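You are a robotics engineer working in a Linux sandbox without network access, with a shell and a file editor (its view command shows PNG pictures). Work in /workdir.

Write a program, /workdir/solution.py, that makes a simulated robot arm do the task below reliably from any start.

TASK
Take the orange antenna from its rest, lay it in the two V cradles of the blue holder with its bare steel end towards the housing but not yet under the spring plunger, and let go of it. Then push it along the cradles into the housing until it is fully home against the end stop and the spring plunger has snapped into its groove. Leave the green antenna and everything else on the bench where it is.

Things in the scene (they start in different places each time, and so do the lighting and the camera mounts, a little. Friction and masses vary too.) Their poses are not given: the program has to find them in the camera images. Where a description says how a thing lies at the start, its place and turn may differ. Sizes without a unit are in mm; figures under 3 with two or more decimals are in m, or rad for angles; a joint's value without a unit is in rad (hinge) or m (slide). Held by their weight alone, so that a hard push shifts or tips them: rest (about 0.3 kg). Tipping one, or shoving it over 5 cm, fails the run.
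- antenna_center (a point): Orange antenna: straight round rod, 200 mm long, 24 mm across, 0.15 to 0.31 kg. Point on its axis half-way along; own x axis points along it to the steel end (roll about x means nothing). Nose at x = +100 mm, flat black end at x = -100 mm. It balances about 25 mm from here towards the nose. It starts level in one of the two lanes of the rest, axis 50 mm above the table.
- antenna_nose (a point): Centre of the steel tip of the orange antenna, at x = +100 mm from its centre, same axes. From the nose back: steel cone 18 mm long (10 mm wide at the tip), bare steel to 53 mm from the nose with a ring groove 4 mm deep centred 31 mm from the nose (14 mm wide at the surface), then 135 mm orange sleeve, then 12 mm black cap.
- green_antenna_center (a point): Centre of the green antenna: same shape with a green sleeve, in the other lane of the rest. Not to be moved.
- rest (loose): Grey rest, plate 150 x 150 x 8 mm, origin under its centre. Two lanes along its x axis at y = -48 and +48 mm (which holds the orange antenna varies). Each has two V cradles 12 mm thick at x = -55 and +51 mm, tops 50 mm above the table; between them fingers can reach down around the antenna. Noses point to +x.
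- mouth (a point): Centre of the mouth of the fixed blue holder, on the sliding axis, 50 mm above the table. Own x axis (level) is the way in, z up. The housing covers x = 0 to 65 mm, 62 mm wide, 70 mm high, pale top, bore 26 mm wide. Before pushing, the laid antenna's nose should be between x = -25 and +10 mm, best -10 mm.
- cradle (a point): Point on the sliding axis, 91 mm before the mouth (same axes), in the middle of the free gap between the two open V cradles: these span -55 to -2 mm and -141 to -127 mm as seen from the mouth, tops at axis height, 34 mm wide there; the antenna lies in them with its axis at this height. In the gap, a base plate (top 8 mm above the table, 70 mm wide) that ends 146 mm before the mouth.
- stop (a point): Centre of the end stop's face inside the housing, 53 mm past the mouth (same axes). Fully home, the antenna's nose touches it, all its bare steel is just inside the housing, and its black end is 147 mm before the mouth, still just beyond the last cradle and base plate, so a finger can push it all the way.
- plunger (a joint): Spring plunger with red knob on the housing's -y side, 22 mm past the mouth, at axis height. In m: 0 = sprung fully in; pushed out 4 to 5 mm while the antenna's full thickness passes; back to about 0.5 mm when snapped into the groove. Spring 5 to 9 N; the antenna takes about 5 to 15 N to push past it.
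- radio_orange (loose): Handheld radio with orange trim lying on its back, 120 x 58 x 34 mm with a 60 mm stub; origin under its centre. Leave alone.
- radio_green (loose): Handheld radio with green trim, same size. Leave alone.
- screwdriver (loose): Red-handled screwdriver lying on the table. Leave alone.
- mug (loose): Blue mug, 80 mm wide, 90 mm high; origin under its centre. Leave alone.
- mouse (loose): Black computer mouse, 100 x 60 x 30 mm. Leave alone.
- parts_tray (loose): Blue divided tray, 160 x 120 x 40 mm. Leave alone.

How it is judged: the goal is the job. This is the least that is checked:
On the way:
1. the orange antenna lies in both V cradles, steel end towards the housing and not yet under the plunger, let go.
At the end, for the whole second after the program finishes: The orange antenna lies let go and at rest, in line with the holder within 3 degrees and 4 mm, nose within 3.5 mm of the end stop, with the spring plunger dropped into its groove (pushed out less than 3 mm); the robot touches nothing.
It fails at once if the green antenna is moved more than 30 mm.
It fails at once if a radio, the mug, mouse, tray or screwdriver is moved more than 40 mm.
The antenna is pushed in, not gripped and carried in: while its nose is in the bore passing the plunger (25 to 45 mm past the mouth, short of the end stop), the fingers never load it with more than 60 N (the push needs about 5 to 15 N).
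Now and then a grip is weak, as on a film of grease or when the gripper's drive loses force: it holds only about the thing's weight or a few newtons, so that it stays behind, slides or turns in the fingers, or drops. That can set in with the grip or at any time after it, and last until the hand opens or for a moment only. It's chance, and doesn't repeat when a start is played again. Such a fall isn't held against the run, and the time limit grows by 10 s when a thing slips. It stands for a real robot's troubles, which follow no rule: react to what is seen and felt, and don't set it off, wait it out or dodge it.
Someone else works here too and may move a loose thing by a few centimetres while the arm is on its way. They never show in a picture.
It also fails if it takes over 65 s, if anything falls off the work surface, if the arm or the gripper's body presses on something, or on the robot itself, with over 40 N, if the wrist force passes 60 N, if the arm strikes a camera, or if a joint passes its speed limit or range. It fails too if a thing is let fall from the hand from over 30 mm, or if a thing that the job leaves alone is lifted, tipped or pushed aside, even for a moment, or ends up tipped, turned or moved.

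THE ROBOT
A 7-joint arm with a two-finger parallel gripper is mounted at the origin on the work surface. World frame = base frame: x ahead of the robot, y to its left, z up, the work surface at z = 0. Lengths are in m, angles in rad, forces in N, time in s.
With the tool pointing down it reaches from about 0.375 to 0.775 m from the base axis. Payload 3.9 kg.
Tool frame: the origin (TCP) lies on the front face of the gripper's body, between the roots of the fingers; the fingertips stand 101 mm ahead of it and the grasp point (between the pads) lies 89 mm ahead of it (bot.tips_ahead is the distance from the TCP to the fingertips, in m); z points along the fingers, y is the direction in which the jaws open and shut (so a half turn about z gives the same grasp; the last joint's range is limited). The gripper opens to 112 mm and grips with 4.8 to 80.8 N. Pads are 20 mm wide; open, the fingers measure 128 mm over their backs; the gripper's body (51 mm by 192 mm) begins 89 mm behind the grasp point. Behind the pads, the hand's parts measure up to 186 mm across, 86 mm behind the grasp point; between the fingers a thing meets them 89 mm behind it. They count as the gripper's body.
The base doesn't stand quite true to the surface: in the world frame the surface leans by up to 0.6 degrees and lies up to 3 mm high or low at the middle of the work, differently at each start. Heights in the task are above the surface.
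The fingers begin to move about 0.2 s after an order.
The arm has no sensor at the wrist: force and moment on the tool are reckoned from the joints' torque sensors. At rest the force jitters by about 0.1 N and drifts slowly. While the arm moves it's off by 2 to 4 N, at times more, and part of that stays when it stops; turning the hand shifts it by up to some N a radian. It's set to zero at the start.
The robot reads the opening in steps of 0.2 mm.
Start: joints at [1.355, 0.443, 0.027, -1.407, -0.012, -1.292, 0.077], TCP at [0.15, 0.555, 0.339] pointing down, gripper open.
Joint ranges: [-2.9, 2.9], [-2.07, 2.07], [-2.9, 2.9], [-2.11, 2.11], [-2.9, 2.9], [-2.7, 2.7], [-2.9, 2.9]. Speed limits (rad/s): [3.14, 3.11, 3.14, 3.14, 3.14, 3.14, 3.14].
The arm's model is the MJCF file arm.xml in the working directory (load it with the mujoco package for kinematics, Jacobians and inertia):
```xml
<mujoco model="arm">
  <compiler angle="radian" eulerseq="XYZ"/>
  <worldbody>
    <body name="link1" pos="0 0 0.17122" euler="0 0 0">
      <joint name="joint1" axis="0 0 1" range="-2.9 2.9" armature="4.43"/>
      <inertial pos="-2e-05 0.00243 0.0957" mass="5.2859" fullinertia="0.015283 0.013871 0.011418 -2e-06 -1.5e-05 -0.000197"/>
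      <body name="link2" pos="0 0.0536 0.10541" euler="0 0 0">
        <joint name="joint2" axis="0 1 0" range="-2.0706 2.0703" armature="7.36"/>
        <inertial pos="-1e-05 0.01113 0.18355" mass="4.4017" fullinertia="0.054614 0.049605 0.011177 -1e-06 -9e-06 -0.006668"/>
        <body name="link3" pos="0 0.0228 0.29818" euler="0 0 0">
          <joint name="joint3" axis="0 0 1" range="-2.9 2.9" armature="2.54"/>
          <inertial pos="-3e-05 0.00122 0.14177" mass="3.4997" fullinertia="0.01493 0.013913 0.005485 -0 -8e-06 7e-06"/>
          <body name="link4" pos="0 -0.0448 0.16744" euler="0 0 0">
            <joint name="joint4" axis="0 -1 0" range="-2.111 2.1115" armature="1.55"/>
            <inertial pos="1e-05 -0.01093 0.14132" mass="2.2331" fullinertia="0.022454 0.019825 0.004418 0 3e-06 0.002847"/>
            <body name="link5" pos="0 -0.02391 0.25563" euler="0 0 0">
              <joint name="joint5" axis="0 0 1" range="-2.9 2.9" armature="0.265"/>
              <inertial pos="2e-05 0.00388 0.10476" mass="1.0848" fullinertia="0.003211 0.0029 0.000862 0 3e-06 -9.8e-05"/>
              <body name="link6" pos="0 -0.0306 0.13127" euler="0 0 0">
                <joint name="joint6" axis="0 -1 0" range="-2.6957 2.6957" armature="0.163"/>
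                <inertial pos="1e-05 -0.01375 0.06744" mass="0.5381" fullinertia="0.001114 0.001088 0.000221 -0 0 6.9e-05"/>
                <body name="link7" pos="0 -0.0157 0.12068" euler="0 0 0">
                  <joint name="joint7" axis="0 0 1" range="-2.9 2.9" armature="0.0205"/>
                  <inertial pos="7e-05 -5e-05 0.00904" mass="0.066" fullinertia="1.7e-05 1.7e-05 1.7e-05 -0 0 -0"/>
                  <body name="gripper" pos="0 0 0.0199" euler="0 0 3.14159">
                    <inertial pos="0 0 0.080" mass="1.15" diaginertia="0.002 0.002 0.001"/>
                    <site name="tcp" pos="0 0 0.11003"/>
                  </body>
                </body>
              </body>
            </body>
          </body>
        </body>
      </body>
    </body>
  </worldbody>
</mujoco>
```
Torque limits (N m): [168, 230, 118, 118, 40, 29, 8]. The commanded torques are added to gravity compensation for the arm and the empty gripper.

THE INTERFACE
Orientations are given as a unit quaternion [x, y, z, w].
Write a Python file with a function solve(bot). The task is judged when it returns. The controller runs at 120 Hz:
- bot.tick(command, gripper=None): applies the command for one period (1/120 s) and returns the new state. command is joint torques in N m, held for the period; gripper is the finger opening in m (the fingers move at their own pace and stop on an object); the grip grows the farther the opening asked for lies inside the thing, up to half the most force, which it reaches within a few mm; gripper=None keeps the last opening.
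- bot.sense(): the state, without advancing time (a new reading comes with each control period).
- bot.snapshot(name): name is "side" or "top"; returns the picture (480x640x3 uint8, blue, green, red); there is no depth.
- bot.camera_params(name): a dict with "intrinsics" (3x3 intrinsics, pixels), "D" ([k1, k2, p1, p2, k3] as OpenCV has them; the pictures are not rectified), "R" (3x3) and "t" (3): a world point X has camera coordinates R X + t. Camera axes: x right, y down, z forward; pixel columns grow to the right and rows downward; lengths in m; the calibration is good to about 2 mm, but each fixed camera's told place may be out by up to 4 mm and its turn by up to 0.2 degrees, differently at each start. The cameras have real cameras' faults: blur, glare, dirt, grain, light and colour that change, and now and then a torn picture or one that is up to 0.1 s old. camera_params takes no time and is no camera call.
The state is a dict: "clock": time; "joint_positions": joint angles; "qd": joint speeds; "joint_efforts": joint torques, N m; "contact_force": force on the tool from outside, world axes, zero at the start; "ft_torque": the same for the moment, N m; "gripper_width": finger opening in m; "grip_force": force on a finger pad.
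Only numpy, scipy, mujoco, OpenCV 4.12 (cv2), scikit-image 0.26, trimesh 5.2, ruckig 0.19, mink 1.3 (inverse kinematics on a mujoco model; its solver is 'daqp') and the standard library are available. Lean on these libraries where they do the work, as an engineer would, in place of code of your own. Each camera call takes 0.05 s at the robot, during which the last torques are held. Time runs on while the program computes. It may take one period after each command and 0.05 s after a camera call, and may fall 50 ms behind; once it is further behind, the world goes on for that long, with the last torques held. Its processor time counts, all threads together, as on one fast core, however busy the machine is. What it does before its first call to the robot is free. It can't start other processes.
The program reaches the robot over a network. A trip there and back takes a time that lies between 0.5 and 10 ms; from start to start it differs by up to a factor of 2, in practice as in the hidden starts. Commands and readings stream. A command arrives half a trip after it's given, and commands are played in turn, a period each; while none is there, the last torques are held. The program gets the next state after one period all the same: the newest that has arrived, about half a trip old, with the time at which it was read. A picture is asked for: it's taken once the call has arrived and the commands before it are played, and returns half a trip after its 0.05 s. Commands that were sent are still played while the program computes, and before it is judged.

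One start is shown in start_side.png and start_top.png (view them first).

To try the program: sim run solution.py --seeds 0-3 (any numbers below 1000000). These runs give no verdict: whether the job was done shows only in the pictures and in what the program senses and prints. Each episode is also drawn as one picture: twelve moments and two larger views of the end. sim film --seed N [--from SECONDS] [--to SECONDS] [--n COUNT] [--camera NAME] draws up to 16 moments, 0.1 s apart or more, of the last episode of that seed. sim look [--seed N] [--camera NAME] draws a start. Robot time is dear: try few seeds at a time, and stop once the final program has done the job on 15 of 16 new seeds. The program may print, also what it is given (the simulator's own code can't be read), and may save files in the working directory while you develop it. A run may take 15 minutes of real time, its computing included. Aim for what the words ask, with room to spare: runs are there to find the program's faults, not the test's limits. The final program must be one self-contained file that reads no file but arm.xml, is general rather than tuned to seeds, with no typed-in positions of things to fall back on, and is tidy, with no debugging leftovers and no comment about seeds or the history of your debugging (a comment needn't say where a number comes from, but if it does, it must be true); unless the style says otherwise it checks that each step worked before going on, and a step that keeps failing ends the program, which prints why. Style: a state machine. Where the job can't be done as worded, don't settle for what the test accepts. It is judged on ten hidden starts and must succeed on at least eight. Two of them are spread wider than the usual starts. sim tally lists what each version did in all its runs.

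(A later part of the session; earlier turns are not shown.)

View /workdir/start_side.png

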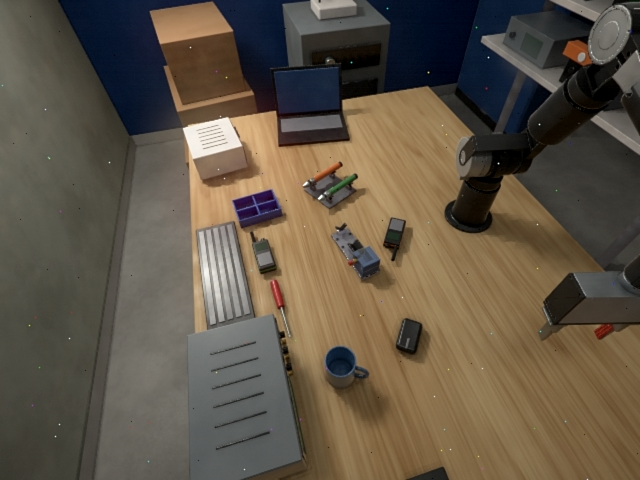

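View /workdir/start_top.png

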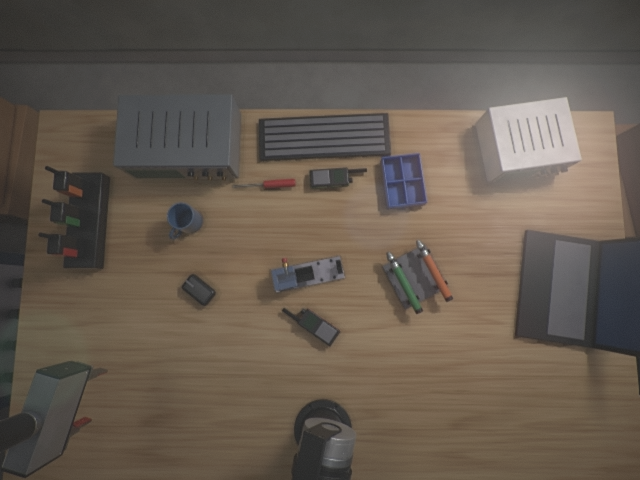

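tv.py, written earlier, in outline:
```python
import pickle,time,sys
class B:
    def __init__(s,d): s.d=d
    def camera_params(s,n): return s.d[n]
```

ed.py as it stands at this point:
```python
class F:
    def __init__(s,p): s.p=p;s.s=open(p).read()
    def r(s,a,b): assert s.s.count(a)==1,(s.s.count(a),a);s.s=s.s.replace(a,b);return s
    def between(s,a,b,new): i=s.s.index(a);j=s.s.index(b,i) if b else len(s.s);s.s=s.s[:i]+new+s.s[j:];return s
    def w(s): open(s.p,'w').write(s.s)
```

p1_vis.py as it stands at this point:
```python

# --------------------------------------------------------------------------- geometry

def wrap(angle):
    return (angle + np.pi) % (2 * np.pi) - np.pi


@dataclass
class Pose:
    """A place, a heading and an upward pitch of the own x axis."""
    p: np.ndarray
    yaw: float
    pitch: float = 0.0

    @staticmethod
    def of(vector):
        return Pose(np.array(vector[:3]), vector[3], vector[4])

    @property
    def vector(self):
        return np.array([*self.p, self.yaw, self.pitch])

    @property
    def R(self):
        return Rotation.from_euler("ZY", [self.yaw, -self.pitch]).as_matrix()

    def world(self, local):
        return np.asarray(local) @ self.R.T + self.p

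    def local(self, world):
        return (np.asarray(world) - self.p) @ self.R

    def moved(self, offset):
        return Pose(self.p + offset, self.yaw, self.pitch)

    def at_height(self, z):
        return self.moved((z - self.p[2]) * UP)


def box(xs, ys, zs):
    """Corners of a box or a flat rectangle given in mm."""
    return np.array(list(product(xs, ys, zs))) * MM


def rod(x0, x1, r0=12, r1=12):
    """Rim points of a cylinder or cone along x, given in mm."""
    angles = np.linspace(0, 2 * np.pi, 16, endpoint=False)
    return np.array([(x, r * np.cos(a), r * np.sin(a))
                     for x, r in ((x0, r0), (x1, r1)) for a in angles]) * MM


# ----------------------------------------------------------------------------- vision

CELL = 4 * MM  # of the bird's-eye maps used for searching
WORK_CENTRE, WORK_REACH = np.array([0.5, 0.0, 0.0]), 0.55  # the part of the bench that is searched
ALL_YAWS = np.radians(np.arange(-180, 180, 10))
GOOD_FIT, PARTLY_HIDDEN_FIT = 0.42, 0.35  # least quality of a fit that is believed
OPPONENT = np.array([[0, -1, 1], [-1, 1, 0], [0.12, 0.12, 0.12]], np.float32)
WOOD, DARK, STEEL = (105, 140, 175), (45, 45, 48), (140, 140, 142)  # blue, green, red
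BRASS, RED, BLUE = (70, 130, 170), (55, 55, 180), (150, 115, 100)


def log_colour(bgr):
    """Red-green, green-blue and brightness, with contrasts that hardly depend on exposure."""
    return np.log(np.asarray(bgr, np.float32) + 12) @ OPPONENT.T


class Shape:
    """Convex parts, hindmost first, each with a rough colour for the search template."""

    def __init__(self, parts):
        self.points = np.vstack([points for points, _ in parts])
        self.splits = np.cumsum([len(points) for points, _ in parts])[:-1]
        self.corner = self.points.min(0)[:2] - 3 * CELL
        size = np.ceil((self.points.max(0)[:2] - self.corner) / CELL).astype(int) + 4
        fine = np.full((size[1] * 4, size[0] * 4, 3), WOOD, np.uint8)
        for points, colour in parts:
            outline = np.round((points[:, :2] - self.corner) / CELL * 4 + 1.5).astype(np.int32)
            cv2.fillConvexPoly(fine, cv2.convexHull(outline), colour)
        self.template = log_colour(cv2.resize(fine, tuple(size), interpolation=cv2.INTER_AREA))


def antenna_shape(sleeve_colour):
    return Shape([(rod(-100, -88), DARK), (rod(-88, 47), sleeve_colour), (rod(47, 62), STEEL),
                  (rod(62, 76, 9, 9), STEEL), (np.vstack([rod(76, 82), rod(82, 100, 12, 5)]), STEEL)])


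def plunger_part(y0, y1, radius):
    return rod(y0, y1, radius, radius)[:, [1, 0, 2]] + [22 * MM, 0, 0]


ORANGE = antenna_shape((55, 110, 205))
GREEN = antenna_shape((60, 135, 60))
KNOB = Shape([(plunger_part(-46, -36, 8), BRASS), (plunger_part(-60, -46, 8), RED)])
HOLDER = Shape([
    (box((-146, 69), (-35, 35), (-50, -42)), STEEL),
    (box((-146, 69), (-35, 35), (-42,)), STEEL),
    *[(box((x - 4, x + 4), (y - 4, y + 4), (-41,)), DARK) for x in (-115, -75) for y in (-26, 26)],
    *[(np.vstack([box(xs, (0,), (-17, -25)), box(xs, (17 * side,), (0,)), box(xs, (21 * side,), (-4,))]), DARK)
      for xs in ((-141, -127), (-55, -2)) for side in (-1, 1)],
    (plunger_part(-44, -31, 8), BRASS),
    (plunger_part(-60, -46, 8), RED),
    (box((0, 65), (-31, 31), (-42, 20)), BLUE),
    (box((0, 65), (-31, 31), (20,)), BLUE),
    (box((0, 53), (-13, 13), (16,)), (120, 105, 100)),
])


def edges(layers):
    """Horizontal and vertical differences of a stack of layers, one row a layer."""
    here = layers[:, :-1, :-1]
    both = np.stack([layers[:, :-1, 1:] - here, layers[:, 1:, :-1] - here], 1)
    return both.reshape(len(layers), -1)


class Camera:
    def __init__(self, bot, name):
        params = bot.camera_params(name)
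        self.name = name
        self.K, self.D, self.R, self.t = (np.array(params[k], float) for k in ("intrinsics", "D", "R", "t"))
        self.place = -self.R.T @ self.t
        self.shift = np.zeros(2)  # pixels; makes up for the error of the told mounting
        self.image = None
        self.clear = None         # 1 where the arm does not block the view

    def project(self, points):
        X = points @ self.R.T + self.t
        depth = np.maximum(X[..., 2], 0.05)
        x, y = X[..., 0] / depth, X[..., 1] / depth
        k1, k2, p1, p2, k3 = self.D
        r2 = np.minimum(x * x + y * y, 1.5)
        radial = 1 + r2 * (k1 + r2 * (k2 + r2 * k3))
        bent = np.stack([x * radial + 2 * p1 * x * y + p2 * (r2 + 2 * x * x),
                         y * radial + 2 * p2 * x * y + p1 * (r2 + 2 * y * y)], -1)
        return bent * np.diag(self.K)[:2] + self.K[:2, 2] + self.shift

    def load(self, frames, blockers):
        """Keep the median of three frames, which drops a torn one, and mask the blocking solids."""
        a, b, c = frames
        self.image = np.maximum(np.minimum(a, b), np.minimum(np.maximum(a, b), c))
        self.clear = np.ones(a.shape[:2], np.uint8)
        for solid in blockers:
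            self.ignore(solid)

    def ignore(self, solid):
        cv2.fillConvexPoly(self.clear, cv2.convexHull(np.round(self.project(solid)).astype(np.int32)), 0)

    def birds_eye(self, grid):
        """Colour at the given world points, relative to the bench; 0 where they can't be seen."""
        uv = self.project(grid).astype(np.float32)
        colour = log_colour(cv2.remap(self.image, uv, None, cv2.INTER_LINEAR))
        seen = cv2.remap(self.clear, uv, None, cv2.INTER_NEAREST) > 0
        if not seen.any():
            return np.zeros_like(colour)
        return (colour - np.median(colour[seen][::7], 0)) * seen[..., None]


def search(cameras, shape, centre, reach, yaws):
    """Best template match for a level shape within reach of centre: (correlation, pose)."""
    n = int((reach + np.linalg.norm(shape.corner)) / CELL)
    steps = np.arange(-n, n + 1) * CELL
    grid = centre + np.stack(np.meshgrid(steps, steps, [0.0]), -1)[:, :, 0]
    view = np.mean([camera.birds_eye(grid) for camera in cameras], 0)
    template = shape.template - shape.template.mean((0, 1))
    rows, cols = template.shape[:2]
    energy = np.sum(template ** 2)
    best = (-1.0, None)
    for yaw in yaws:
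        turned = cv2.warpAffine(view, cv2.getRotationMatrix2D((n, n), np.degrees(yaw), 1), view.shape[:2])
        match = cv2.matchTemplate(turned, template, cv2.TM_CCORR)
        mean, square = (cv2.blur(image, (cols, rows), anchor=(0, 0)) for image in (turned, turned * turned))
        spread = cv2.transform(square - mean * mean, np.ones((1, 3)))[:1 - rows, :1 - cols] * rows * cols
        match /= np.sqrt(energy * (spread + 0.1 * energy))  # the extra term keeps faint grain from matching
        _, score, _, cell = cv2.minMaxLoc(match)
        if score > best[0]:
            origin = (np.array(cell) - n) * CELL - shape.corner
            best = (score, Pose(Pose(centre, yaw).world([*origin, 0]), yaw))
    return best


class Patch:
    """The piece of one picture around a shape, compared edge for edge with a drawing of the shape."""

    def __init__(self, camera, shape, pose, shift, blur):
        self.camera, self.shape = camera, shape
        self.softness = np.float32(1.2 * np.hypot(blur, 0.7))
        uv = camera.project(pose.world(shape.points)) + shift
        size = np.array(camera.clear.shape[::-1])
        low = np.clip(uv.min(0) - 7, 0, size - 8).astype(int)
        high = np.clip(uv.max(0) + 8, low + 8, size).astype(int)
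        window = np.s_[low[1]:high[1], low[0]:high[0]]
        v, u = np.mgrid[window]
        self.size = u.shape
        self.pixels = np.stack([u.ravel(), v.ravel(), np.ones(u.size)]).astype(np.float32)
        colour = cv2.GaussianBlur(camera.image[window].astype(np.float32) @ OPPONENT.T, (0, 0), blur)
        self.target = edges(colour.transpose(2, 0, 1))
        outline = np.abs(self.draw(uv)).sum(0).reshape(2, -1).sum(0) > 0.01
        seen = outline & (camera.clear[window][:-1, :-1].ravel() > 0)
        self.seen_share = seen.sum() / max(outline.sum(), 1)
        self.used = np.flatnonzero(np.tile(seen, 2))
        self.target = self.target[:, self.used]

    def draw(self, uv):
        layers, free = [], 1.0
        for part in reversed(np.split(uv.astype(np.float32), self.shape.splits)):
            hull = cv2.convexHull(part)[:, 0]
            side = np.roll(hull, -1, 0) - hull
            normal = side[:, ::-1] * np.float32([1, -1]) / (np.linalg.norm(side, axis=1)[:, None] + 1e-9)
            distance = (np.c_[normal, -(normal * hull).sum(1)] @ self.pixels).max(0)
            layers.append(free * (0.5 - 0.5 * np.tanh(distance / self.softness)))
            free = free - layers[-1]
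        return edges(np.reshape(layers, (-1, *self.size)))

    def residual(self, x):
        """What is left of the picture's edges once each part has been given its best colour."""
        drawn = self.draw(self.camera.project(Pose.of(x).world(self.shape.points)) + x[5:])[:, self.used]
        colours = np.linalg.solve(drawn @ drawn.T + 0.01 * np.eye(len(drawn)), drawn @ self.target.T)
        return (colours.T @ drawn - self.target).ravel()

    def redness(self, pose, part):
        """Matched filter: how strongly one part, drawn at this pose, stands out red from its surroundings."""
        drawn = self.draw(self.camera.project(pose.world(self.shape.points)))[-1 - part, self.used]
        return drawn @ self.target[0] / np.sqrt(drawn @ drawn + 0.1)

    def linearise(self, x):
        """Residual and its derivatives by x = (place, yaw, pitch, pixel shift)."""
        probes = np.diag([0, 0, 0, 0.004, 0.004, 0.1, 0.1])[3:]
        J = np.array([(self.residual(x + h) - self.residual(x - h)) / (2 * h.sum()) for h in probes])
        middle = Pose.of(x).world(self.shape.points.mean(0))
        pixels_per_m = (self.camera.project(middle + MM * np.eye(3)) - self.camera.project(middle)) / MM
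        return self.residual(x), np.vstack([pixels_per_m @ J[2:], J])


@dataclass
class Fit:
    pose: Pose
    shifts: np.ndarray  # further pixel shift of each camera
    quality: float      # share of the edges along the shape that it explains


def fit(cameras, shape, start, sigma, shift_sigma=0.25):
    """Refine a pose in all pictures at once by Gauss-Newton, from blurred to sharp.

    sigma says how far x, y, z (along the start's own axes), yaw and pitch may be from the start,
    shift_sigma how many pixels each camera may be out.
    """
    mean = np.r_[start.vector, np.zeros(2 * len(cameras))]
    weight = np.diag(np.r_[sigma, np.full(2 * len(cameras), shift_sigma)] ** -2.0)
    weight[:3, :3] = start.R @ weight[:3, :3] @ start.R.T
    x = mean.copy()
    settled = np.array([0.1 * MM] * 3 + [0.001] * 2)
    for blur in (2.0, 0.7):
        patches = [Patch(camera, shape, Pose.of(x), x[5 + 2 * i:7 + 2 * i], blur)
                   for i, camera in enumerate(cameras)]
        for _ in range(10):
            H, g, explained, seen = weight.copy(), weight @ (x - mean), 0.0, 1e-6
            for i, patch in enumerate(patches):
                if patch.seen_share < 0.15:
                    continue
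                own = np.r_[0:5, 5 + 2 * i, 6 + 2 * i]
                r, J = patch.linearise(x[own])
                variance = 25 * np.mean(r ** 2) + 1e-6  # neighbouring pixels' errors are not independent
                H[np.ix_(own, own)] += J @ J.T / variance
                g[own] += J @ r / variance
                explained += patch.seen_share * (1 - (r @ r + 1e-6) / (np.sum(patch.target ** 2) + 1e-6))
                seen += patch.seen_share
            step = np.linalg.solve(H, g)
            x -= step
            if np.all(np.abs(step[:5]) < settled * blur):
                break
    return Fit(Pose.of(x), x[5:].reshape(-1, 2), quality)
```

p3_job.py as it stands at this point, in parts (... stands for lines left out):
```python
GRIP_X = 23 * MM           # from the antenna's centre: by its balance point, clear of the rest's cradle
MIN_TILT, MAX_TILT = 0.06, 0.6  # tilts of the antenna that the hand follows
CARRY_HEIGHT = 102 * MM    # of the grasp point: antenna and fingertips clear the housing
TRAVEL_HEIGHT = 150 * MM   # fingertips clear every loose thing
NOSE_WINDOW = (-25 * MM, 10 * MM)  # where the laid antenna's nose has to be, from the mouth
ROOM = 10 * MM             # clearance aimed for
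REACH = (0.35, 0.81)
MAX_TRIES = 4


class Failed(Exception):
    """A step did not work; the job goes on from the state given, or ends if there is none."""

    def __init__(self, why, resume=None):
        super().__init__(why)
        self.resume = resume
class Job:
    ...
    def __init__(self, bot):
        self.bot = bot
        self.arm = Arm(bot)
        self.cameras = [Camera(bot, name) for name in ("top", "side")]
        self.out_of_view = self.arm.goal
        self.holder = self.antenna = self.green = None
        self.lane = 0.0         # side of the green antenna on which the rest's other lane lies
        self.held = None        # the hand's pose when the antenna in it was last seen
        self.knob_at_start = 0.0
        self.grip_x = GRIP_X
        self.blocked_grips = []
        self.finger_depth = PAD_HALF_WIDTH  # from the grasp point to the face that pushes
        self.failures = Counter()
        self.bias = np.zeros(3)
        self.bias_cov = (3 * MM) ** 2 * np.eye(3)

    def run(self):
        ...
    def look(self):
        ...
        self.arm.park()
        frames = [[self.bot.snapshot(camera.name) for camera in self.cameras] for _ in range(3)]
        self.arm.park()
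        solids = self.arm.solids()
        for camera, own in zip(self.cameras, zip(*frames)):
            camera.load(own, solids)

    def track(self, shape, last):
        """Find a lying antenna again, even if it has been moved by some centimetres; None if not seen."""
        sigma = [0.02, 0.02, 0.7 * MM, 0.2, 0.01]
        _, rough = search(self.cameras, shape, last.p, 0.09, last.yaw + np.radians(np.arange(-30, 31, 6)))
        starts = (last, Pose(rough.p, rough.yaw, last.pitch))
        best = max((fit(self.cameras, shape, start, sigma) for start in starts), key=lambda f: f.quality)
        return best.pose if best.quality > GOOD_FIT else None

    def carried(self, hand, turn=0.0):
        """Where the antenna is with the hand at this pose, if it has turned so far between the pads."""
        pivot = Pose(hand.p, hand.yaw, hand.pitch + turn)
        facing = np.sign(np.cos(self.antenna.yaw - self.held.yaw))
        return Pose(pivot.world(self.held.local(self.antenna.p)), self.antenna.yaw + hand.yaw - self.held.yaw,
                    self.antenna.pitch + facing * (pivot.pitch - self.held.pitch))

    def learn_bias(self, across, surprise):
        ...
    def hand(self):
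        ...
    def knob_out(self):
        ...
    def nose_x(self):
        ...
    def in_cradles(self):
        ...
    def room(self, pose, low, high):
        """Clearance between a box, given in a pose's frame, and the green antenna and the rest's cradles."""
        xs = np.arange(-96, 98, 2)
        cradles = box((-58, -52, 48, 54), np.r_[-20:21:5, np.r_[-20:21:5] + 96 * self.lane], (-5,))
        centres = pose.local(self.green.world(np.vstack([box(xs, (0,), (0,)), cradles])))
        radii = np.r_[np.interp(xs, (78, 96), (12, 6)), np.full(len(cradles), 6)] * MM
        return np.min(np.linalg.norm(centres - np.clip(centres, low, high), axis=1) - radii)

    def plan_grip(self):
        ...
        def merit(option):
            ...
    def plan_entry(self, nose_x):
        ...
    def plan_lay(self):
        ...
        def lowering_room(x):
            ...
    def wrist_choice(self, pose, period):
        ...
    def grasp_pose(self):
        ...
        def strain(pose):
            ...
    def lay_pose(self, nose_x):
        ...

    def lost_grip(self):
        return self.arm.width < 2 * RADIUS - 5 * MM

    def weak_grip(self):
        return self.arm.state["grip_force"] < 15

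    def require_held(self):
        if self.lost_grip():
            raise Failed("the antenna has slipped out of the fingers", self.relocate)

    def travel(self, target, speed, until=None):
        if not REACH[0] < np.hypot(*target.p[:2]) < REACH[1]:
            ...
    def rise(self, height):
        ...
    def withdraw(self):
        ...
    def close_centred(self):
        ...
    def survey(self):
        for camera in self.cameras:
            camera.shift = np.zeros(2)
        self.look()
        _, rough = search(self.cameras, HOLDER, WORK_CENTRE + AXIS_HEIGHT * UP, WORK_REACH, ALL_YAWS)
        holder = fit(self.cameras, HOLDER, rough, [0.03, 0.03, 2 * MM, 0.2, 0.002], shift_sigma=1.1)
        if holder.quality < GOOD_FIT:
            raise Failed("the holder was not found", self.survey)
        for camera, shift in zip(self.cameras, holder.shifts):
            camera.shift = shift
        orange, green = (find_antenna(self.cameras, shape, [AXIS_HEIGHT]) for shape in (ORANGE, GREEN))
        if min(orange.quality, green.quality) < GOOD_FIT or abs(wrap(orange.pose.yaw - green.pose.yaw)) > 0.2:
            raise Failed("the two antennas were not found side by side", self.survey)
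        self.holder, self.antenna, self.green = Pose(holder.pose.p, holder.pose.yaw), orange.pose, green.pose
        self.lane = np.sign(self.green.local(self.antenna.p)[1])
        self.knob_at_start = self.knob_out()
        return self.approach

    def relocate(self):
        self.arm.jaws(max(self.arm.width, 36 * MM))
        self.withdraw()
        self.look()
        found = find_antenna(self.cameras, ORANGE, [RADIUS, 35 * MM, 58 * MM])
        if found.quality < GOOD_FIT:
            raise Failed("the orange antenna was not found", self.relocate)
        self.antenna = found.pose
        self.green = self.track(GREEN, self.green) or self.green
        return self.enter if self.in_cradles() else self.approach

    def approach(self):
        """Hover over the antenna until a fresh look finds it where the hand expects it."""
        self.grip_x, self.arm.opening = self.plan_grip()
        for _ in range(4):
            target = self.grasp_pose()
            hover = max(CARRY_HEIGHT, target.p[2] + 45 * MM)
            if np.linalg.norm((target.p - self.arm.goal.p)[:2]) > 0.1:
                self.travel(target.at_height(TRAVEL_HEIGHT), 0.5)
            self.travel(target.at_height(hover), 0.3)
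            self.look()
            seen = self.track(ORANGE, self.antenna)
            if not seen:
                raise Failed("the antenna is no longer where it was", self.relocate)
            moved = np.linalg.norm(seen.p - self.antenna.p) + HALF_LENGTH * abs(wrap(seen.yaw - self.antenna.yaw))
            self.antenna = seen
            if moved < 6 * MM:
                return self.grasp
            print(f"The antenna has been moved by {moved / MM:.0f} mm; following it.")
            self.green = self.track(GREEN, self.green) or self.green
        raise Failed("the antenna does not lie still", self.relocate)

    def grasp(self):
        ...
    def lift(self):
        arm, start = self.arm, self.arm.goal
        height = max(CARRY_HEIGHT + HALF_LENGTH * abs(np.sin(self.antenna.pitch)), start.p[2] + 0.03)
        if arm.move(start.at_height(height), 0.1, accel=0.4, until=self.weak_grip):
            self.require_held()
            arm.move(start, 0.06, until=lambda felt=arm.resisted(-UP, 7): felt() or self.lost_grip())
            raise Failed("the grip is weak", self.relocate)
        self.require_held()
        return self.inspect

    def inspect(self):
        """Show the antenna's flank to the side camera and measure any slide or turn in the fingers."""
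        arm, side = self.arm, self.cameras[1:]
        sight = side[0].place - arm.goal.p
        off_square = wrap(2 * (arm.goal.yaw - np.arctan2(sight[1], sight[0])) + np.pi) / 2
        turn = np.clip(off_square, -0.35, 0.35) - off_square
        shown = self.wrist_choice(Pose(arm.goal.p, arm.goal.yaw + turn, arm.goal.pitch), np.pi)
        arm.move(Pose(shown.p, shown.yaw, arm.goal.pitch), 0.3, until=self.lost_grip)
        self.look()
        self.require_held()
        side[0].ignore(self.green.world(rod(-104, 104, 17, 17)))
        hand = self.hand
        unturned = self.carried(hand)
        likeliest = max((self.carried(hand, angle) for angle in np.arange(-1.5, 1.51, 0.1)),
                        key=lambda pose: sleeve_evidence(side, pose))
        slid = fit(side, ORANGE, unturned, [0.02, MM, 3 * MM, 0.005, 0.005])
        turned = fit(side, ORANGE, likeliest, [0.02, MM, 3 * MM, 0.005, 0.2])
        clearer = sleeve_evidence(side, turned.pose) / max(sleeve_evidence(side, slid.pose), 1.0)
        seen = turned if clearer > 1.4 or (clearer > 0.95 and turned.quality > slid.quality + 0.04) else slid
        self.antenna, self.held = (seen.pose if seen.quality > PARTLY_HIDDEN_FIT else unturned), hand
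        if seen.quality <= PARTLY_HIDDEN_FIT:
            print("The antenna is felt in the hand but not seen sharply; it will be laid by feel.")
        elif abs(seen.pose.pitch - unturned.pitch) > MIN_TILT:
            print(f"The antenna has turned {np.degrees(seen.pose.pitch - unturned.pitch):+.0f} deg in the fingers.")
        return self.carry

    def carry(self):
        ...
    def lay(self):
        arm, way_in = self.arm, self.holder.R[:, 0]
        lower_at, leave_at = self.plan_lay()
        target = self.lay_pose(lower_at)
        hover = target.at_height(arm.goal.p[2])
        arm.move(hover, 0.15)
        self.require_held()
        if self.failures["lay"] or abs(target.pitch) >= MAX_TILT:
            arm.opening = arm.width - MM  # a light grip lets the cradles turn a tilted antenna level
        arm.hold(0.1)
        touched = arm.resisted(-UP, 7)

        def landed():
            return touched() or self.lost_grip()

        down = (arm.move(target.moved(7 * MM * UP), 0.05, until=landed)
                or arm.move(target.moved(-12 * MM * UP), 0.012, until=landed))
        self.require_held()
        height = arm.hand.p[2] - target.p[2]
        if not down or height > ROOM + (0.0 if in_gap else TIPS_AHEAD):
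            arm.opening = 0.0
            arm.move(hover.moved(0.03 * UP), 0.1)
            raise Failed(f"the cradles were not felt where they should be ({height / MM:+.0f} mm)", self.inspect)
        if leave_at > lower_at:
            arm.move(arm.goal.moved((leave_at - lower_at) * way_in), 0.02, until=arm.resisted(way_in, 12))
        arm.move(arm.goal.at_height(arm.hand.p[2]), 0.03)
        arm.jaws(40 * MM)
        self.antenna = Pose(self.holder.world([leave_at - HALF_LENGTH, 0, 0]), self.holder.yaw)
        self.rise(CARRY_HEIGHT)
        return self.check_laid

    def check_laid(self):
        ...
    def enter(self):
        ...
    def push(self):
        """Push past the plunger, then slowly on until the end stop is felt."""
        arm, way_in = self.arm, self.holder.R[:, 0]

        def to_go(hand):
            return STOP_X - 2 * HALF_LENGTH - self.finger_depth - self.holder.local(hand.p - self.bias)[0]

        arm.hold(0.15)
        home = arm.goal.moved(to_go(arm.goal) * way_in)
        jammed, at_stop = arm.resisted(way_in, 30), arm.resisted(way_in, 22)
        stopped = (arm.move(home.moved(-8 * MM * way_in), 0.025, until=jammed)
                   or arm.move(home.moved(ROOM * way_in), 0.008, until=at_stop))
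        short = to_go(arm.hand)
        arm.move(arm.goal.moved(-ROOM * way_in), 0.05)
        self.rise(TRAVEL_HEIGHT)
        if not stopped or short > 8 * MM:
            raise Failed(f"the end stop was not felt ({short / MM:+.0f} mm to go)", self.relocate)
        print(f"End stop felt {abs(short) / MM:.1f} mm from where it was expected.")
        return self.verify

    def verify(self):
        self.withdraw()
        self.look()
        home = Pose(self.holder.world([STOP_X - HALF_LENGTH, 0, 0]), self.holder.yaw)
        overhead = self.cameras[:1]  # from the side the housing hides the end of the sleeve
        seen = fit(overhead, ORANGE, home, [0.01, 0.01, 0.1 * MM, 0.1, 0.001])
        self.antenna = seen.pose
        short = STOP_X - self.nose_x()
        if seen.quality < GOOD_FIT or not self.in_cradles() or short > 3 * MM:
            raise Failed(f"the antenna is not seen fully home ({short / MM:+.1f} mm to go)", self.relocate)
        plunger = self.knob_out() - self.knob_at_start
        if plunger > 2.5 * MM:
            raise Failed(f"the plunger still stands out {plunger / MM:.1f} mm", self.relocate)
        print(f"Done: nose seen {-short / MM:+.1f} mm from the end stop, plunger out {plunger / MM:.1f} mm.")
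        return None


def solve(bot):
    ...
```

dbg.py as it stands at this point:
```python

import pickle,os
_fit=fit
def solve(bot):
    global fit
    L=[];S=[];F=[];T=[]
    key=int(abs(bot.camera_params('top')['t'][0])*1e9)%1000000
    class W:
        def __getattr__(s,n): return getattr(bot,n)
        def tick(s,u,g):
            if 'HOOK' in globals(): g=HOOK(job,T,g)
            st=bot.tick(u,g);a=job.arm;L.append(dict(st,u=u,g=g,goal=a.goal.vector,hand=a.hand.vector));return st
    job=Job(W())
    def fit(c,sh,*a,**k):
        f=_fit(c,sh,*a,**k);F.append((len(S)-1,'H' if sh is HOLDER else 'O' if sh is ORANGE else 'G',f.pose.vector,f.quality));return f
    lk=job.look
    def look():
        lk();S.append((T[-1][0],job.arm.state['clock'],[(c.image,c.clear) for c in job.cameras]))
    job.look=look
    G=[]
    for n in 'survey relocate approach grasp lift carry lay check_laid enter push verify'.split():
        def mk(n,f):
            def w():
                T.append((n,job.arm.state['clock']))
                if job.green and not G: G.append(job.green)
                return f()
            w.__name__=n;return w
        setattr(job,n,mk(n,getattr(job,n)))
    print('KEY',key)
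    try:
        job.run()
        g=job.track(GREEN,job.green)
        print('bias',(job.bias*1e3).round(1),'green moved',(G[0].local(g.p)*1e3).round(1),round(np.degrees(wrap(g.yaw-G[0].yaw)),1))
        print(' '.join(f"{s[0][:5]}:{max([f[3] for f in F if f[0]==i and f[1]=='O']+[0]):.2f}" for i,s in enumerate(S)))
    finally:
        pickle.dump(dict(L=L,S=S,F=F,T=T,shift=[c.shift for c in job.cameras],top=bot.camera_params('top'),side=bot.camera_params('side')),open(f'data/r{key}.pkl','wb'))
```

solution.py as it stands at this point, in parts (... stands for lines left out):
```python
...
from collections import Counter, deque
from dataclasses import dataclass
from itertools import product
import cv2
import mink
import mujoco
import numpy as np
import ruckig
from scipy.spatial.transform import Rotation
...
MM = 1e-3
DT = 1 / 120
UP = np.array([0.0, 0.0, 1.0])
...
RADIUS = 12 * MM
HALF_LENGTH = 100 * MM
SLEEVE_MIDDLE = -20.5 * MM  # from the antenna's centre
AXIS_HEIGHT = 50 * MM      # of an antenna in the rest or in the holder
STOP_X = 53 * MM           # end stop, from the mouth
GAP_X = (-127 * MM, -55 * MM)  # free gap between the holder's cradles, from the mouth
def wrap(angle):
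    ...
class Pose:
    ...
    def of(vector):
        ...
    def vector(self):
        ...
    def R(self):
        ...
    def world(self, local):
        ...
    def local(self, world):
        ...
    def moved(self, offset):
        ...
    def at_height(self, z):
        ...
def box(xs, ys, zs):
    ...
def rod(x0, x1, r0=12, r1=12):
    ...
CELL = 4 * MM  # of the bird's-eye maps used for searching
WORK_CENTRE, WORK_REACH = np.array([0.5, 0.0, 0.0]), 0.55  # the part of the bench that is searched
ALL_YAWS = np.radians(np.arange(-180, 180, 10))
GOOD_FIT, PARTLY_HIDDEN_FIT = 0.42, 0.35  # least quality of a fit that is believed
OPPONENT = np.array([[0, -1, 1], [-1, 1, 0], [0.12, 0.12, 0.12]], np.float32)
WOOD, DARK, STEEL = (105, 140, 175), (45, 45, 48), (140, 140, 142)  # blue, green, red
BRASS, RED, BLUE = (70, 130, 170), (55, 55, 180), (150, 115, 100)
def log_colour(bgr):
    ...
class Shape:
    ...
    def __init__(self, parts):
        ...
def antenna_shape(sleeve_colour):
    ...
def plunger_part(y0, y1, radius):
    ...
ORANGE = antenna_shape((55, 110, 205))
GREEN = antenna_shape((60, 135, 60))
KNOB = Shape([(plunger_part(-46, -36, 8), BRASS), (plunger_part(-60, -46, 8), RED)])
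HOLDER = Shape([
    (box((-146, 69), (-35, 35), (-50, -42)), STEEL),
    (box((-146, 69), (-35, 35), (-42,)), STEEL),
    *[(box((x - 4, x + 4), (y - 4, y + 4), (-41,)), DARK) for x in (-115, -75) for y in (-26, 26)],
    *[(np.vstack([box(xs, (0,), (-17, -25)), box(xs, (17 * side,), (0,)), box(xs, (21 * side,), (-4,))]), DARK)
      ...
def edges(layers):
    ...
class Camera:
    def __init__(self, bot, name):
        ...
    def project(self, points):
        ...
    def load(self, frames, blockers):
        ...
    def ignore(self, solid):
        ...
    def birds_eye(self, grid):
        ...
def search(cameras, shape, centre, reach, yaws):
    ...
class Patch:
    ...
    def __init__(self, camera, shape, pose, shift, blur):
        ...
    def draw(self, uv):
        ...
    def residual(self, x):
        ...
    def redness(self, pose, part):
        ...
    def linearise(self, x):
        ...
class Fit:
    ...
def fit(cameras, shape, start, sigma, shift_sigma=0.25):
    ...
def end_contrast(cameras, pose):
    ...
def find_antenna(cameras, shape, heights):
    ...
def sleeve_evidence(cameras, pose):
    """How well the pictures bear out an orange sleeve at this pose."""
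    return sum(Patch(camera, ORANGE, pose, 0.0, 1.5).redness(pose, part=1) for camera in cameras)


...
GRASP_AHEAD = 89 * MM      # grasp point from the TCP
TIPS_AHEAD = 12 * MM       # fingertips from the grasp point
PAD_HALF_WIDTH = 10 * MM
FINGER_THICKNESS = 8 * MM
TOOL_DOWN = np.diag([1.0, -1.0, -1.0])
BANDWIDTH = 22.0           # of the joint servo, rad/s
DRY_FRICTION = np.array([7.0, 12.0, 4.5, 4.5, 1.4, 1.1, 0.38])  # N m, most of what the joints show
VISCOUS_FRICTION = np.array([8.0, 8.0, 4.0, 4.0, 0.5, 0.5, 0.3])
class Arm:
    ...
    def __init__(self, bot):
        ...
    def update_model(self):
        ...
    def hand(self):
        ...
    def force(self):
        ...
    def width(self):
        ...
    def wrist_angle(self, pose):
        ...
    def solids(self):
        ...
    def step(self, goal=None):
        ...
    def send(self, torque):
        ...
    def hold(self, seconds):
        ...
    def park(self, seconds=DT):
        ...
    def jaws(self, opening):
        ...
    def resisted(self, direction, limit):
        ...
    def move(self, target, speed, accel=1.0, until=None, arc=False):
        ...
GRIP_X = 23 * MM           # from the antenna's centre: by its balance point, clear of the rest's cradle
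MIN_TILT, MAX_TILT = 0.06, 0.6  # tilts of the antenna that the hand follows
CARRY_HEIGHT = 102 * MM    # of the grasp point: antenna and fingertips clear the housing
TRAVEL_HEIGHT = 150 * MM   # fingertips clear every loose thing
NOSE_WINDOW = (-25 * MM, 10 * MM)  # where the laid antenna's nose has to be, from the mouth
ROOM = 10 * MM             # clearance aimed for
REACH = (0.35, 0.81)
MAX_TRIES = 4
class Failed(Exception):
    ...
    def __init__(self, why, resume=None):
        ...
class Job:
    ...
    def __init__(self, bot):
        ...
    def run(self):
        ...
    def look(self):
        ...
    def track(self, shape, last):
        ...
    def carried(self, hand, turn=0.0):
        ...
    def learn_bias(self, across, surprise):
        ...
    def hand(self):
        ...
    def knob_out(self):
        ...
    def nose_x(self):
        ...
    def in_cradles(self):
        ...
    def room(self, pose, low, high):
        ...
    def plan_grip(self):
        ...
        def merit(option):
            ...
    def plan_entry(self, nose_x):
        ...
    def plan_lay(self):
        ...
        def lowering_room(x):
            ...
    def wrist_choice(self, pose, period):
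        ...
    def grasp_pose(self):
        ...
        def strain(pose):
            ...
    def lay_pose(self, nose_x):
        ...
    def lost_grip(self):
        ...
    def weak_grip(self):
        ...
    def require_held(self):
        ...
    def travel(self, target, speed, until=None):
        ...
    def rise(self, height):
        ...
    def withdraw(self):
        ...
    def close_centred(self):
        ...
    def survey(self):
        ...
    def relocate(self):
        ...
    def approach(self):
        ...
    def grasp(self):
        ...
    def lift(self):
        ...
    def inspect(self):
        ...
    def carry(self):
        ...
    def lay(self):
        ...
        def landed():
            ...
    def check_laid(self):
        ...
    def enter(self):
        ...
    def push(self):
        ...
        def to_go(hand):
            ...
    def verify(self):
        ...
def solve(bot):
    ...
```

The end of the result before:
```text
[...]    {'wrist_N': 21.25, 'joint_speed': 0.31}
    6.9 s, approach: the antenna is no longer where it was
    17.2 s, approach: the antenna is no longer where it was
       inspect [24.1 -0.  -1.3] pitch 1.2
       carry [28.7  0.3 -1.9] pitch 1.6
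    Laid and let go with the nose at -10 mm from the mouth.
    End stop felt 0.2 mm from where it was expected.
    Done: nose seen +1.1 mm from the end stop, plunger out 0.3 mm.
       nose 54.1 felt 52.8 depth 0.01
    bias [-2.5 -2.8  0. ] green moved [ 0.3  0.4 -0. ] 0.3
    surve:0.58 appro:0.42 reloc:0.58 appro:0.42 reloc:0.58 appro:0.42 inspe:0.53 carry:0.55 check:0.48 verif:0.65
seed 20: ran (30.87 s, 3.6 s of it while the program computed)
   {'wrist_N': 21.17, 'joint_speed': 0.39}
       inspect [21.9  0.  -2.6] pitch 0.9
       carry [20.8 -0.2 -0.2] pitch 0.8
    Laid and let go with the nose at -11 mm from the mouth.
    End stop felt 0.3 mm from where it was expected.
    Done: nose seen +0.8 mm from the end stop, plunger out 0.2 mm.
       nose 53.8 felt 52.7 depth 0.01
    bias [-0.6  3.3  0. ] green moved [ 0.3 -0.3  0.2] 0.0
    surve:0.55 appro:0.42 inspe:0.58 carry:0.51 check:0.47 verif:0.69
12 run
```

```bash
cd /workdir; cat > t5.py <<'E'
from tv import *
I=[]
for s,k in ((12,1),(19,1),(20,1),(14,1),(16,2),(10,1)):
    d=pickle.load(open(f'data/run{s}.pkl','rb'));cs=[Camera(B(d),n) for n in('top','side')]
    f=max([f for f in d['F'] if f[0]==k and f[1]=='O'],key=lambda f:f[3]);r=[]
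    for c,(im,cl),sh in zip(cs,d['S'][k][2],d['shift']):
        c.image,c.clear,c.shift=im,cl,sh;p=Patch(c,ORANGE,Pose.of(f[2]),0,.7);print(s,c.name,round(p.seen_share,2),round(fit([c],ORANGE,Pose.of(f[2]),[1e-4]*5).quality,2),round(sleeve_evidence([c],Pose.of(f[2]))))
        im=im.copy();im[cv2.morphologyEx(cl,cv2.MORPH_GRADIENT,np.ones((2,2)))>0]=(255,0,255);c.image=im;r.append(over(c,ORANGE,Pose.of(f[2]),5,42))
    I.append(np.hstack(r))
cv2.imwrite('pics/c.png',np.vstack([np.hstack(I[i:i+2]) for i in(0,2,4)]))
d=pickle.load(open('data/run18.pkl','rb'))
for l in d['L'][::6]:
    if 9.5<l['clock']<10.8:print(l['clock'],round(l['grip_force'],1),round(l['gripper_width'],4),l['hand'][2].round(4))
E
python t5.py
```

View /workdir/pics/c.png

```text
12 top 0.16 0.4 -3
12 side 0.85 0.39 95
19 top 0.05 0.0 0
19 side 0.93 0.42 144
20 top 0.35 0.43 87
20 side 0.75 0.41 77
14 top 0.25 0.34 -4
14 side 0.86 0.49 136
16 top 0.15 0.14 0
16 side 0.51 0.31 112
10 top 0.04 0.0 23
10 side 0.75 0.48 64
9.525 0.0 0.034 0.0486
9.575 0.0 0.0343 0.0486
9.625 0.0 0.0345 0.0486
9.675 0.0 0.0345 0.0486
9.725 0.0 0.0345 0.0486
9.775 0.0 0.0345 0.0486
9.825 0.0 0.0336 0.0486
9.875 0.0 0.0294 0.0485
9.925 1.2 0.024 0.0486
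9.975 40.4 0.0233 0.0486
10.025 40.4 0.0233 0.0486
10.075 40.4 0.0233 0.0486
10.125 40.4 0.0233 0.0486
10.175 9.5 0.0236 0.0487
10.225 3.6 0.0238 0.0491
10.275 3.1 0.0238 0.0491
10.325 3.1 0.0238 0.0491
10.375 3.1 0.0238 0.0491
10.425 3.1 0.0238 0.0491
10.475 3.1 0.0238 0.0491
10.525 3.1 0.0238 0.0491
10.575 3.1 0.0238 0.0491
10.625 0.0 0.0249 0.0491
10.675 0.0 0.0289 0.0491
10.725 0.0 0.0334 0.0491
10.775 0.0 0.035 0.0491
```

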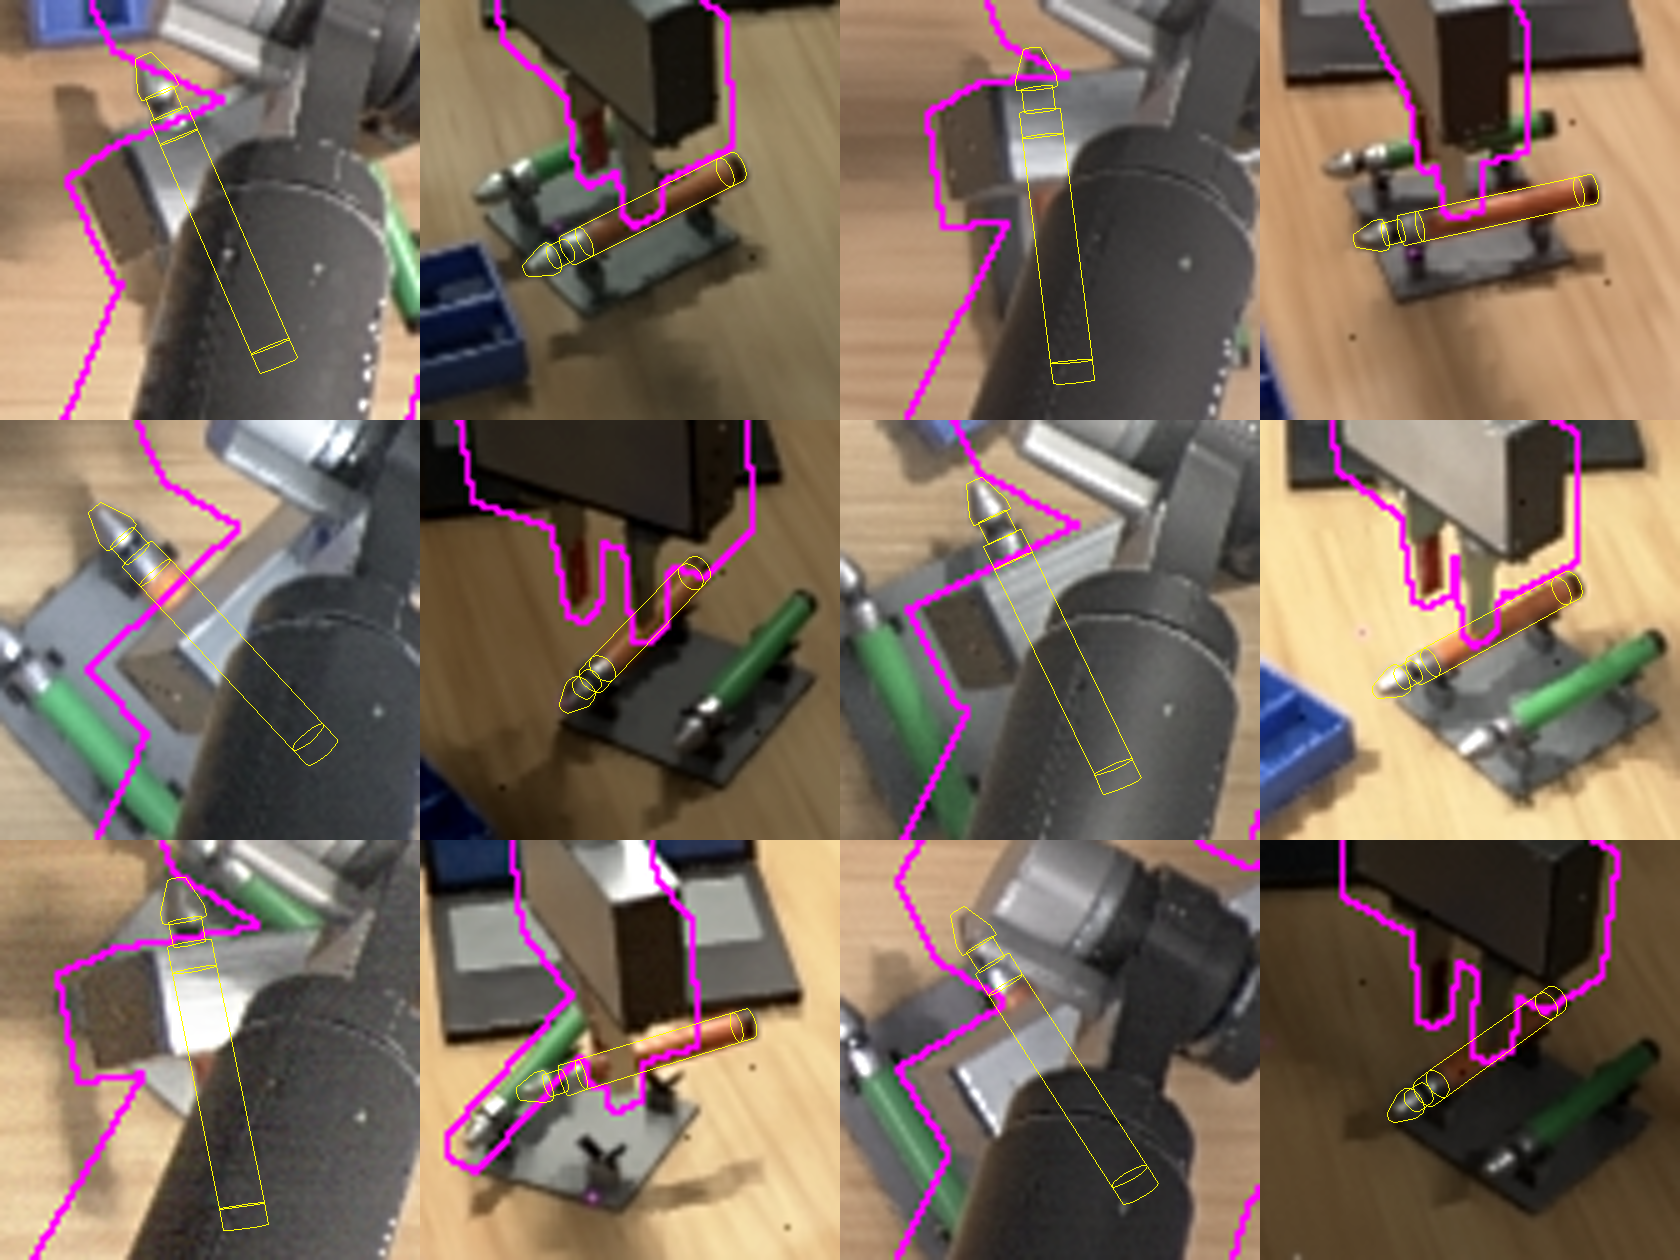

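```bash
cd /workdir; python - <<'E'
from ed import F
f=F('p1_vis.py')
f.r("GOOD_FIT, PARTLY_HIDDEN_FIT = 0.42, 0.35  # least quality of a fit that is believed\n","GOOD_FIT, SHADED_FIT = 0.36, 0.24  # least quality of a fit: in the open, and next to the hand\nCLEAR_COLOUR = 25                  # least sleeve_evidence of a sleeve that is really there\n")
f.r('an orange sleeve at this pose."""','an orange sleeve at this pose; negative for a green one."""')
f.s+='''
def track_antenna(cameras, shape, last):
    """Find a lying antenna again, even if it has been moved by some centimetres; None if not seen."""
    def colour(pose):
        return sleeve_evidence(cameras, pose) * (1 if shape is ORANGE else -1)

    _, rough = search(cameras, shape, last.p, 0.08, last.yaw + np.radians(np.arange(-30, 31, 6)))
    fits = [fit(cameras, shape, start, [0.02, 0.02, 0.7 * MM, 0.2, 0.01])
            for start in (last, Pose(rough.p, rough.yaw, last.pitch))]
    best = max(fits, key=lambda f: f.quality * colour(f.pose))
    return best.pose if best.quality > SHADED_FIT and colour(best.pose) > CLEAR_COLOUR else None

'''
f.w()
f=F('p3_job.py')
f.between("    def track(","    def carried",'''    def follow_green(self):
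        self.green = track_antenna(self.cameras, GREEN, self.green) or self.green

''')
f.s=f.s.replace("self.green = self.track(GREEN, self.green) or self.green","self.follow_green()").replace("PARTLY_HIDDEN_FIT","SHADED_FIT")
f.r("self.track(ORANGE,","track_antenna(self.cameras, ORANGE,")
f.r("        self.lane = 0.0         # side of the green antenna on which the rest's other lane lies","        self.rest = None        # middle of the rest's lanes, in the green antenna's frame")
f.r("self.lane = np.sign(self.green.local(self.antenna.p)[1])","self.rest = self.green.local(self.antenna.p) / 2")
f.r("box((-58, -52, 48, 54), np.r_[-20:21:5, np.r_[-20:21:5] + 96 * self.lane], (-5,))","self.rest + box((-55, 51), np.r_[-66:-29:4, 30:67:4], (-4,))")
f.r("hover = max(CARRY_HEIGHT, target.p[2] + 45 * MM)","hover = max(CARRY_HEIGHT, target.p[2] + 65 * MM)")
f.r('''            raise Failed("the grip is weak", self.relocate)''','''            arm.jaws(38 * MM)
            self.rise(CARRY_HEIGHT)
            raise Failed("the grip is weak; the antenna has been put back", self.approach)''')
f.r("arm.move(start, 0.06, until=lambda felt=arm.resisted(-UP, 7): felt() or self.lost_grip())","arm.move(start, 0.06, until=self.landing())")
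f.between("        touched = arm.resisted(-UP, 7)","        down = (","        landed = self.landing()\n")
f.r("    def require_held",'''    def landing(self):
        """A test for lowering the antenna: has it met a support, or left the fingers?"""
        touched = self.arm.resisted(-UP, 7)
        return lambda: touched() or self.lost_grip()

    def require_held''')
f.r("if seen.quality < SHADED_FIT or not self.in_cradles():\n","if not self.believed(seen) or not self.in_cradles():\n")
f.r("seen.quality > SHADED_FIT and np","self.believed(seen) and np")
f.between("        self.antenna, self.held = (seen.pose if","        return self.carry",'''        self.antenna, self.held = (seen.pose if self.believed(seen) else unturned), hand
        if abs(self.antenna.pitch - unturned.pitch) > MIN_TILT:
            print(f"The antenna has turned {np.degrees(self.antenna.pitch - unturned.pitch):+.0f} deg in the hand.")
''')
f.r("if seen.quality < GOOD_FIT or not self.in_cradles() or","if not self.believed(seen) or not self.in_cradles() or")
f.r("    def follow_green",'''    def believed(self, seen):
        return seen.quality > SHADED_FIT and sleeve_evidence(self.cameras, seen.pose) > CLEAR_COLOUR

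    def follow_green''')
f.r("short > 8 * MM","short > 6 * MM")
f.r("if not down or height > ROOM + (0.0 if in_gap else TIPS_AHEAD):","if height > ROOM + (0.0 if in_gap else TIPS_AHEAD):")
f.between("        down = (","        self.require_held()",'''        if not arm.move(target.moved(7 * MM * UP), 0.05, until=landed):
            # Going on below the cradles' height seats the antenna even if a weak grip hides the touch.
            arm.move(target.moved(-12 * MM * UP), 0.012, until=landed)
''')
f.r('the cradles were not felt where they should be ({height / MM:+.0f} mm)','the antenna landed {height / MM:.0f} mm too high')
f.r("MAX_TRIES = 4\n","MAX_TRIES = 4\nLAST_NEW_PUSH = 46.0       # s; after this there is no time to come back and push again\n")
f.r("        short = STOP_X - self.nose_x()\n","        short = STOP_X - self.nose_x()\n        again = self.relocate if self.arm.state[\"clock\"] < LAST_NEW_PUSH else None\n")
f.r('{short / MM:+.1f} mm to go)", self.relocate)','{short / MM:+.1f} mm to go)", again)').r('{plunger / MM:.1f} mm", self.relocate)','{plunger / MM:.1f} mm", again)')
f.w()
F('dbg.py').r("g=job.track(GREEN,job.green)","job.follow_green();g=job.green").w()
E
cat > t6.py <<'E'
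from tv import *
rng=np.random.default_rng(0)
for s in (0,1,6,8,*range(9,21)):
    d=pickle.load(open(f'data/run{s}.pkl','rb'));cs=[Camera(B(d),n) for n in('top','side')]
    P=Pose.of(max([f for f in d['F'] if f[0]==1 and f[1]=='O'],key=lambda f:f[3])[2]);o=[]
    P0=Pose.of([f for f in d['F'] if f[0]==0 and f[1]=='O' and np.cos(f[2][3])>0][0][2])
    for k in range(10):
        a=rng.uniform(0,6.28);v=rng.uniform(.015,.05)*np.array([np.cos(a),np.sin(a),0]);last=Pose(P.p+v,P.yaw+rng.uniform(-.2,.2),P.pitch)
        for c,(im,cl),(im0,_),sh in zip(cs,d['S'][1][2],d['S'][0][2],d['shift']):
            c.shift=sh;u=c.project(P.p+v+.06*UP+.013*UP)-c.project(P.p+.06*UP);M=np.float32([[1,0,u[0]],[0,1,u[1]]])
            c.clear=cv2.warpAffine(cl,M,(640,480),flags=0,borderValue=1);c.image=im0
        r=track_antenna(cs,ORANGE,last);o.append('None' if r is None else f'{np.linalg.norm(r.p-P0.p)*1e3:.0f}')
    print(s,(P0.local(P.p)*1e3).round(1),round(np.degrees(P.yaw-P0.yaw),1),o)
E
OMP_NUM_THREADS=1 python t6.py
```

```text
0 [ 0.2  0.1 -0. ] 0.4 ['0', '0', '0', '0', '0', '81', 'None', '1', '0', '0']
1 [0.7 0.2 0.1] 0.4 ['0', '0', '0', '12', '0', '0', '1', 'None', '1', '0']
6 [-0.4  0.6 -0. ] 0.9 ['14', '0', '82', '7', 'None', 'None', 'None', '0', 'None', '0']
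8 [ 0.1 -0.4  0. ] 1.1 ['0', '0', 'None', '0', '0', '0', '0', '0', '0', '0']
9 [-0.6 -0.2 -0.2] 0.0 ['1', '1', '1', '1', '1', '1', '1', '1', '1', '1']
10 [ 2.2 -0.6  0. ] 1.5 ['2', '2', '2', '2', '1', '2', '2', '2', '1', '2']
11 [ 0.1 -0.3 -0.1] 0.4 ['0', '0', '0', '0', '0', '0', '0', '2', '0', '2']
12 [-0.1 -0.6 -0.1] 0.6 ['1', '1', '1', '0', '1', '1', '1', '1', '1', '1']
13 [ 0.  -0.1  0. ] 0.8 ['None', '0', '0', '0', '0', '0', '0', 'None', '1', '0']
14 [ 0.5  0.4 -0.1] -0.3 ['0', '0', '0', '1', '0', '0', '0', '1', '0', '1']
15 [ 0.4  0.1 -0. ] 0.2 ['0', '0', '0', '1', '0', '0', '1', '0', '0', '0']
16 [ 0.4 -0.5  0. ] 0.5 ['0', '1', '0', '0', '0', '0', '0', '1', '1', '0']
17 [-0.5 -0.5 -0. ] -0.2 ['0', '0', '1', '0', '1', '0', '1', '1', '0', '1']
18 [ 1.   0.2 -0. ] 0.8 ['0', '1', '1', '1', '1', '1', '1', '1', '1', '1']
19 [-0.4  0.7 -0. ] 0.8 ['1', '1', '1', '1', '1', '1', '1', '1', '1', '1']
20 [ 0.3 -0.5 -0. ] 0.6 ['0', 'None', '1', '0', 'None', '0', '0', '2', '2', '0']
```

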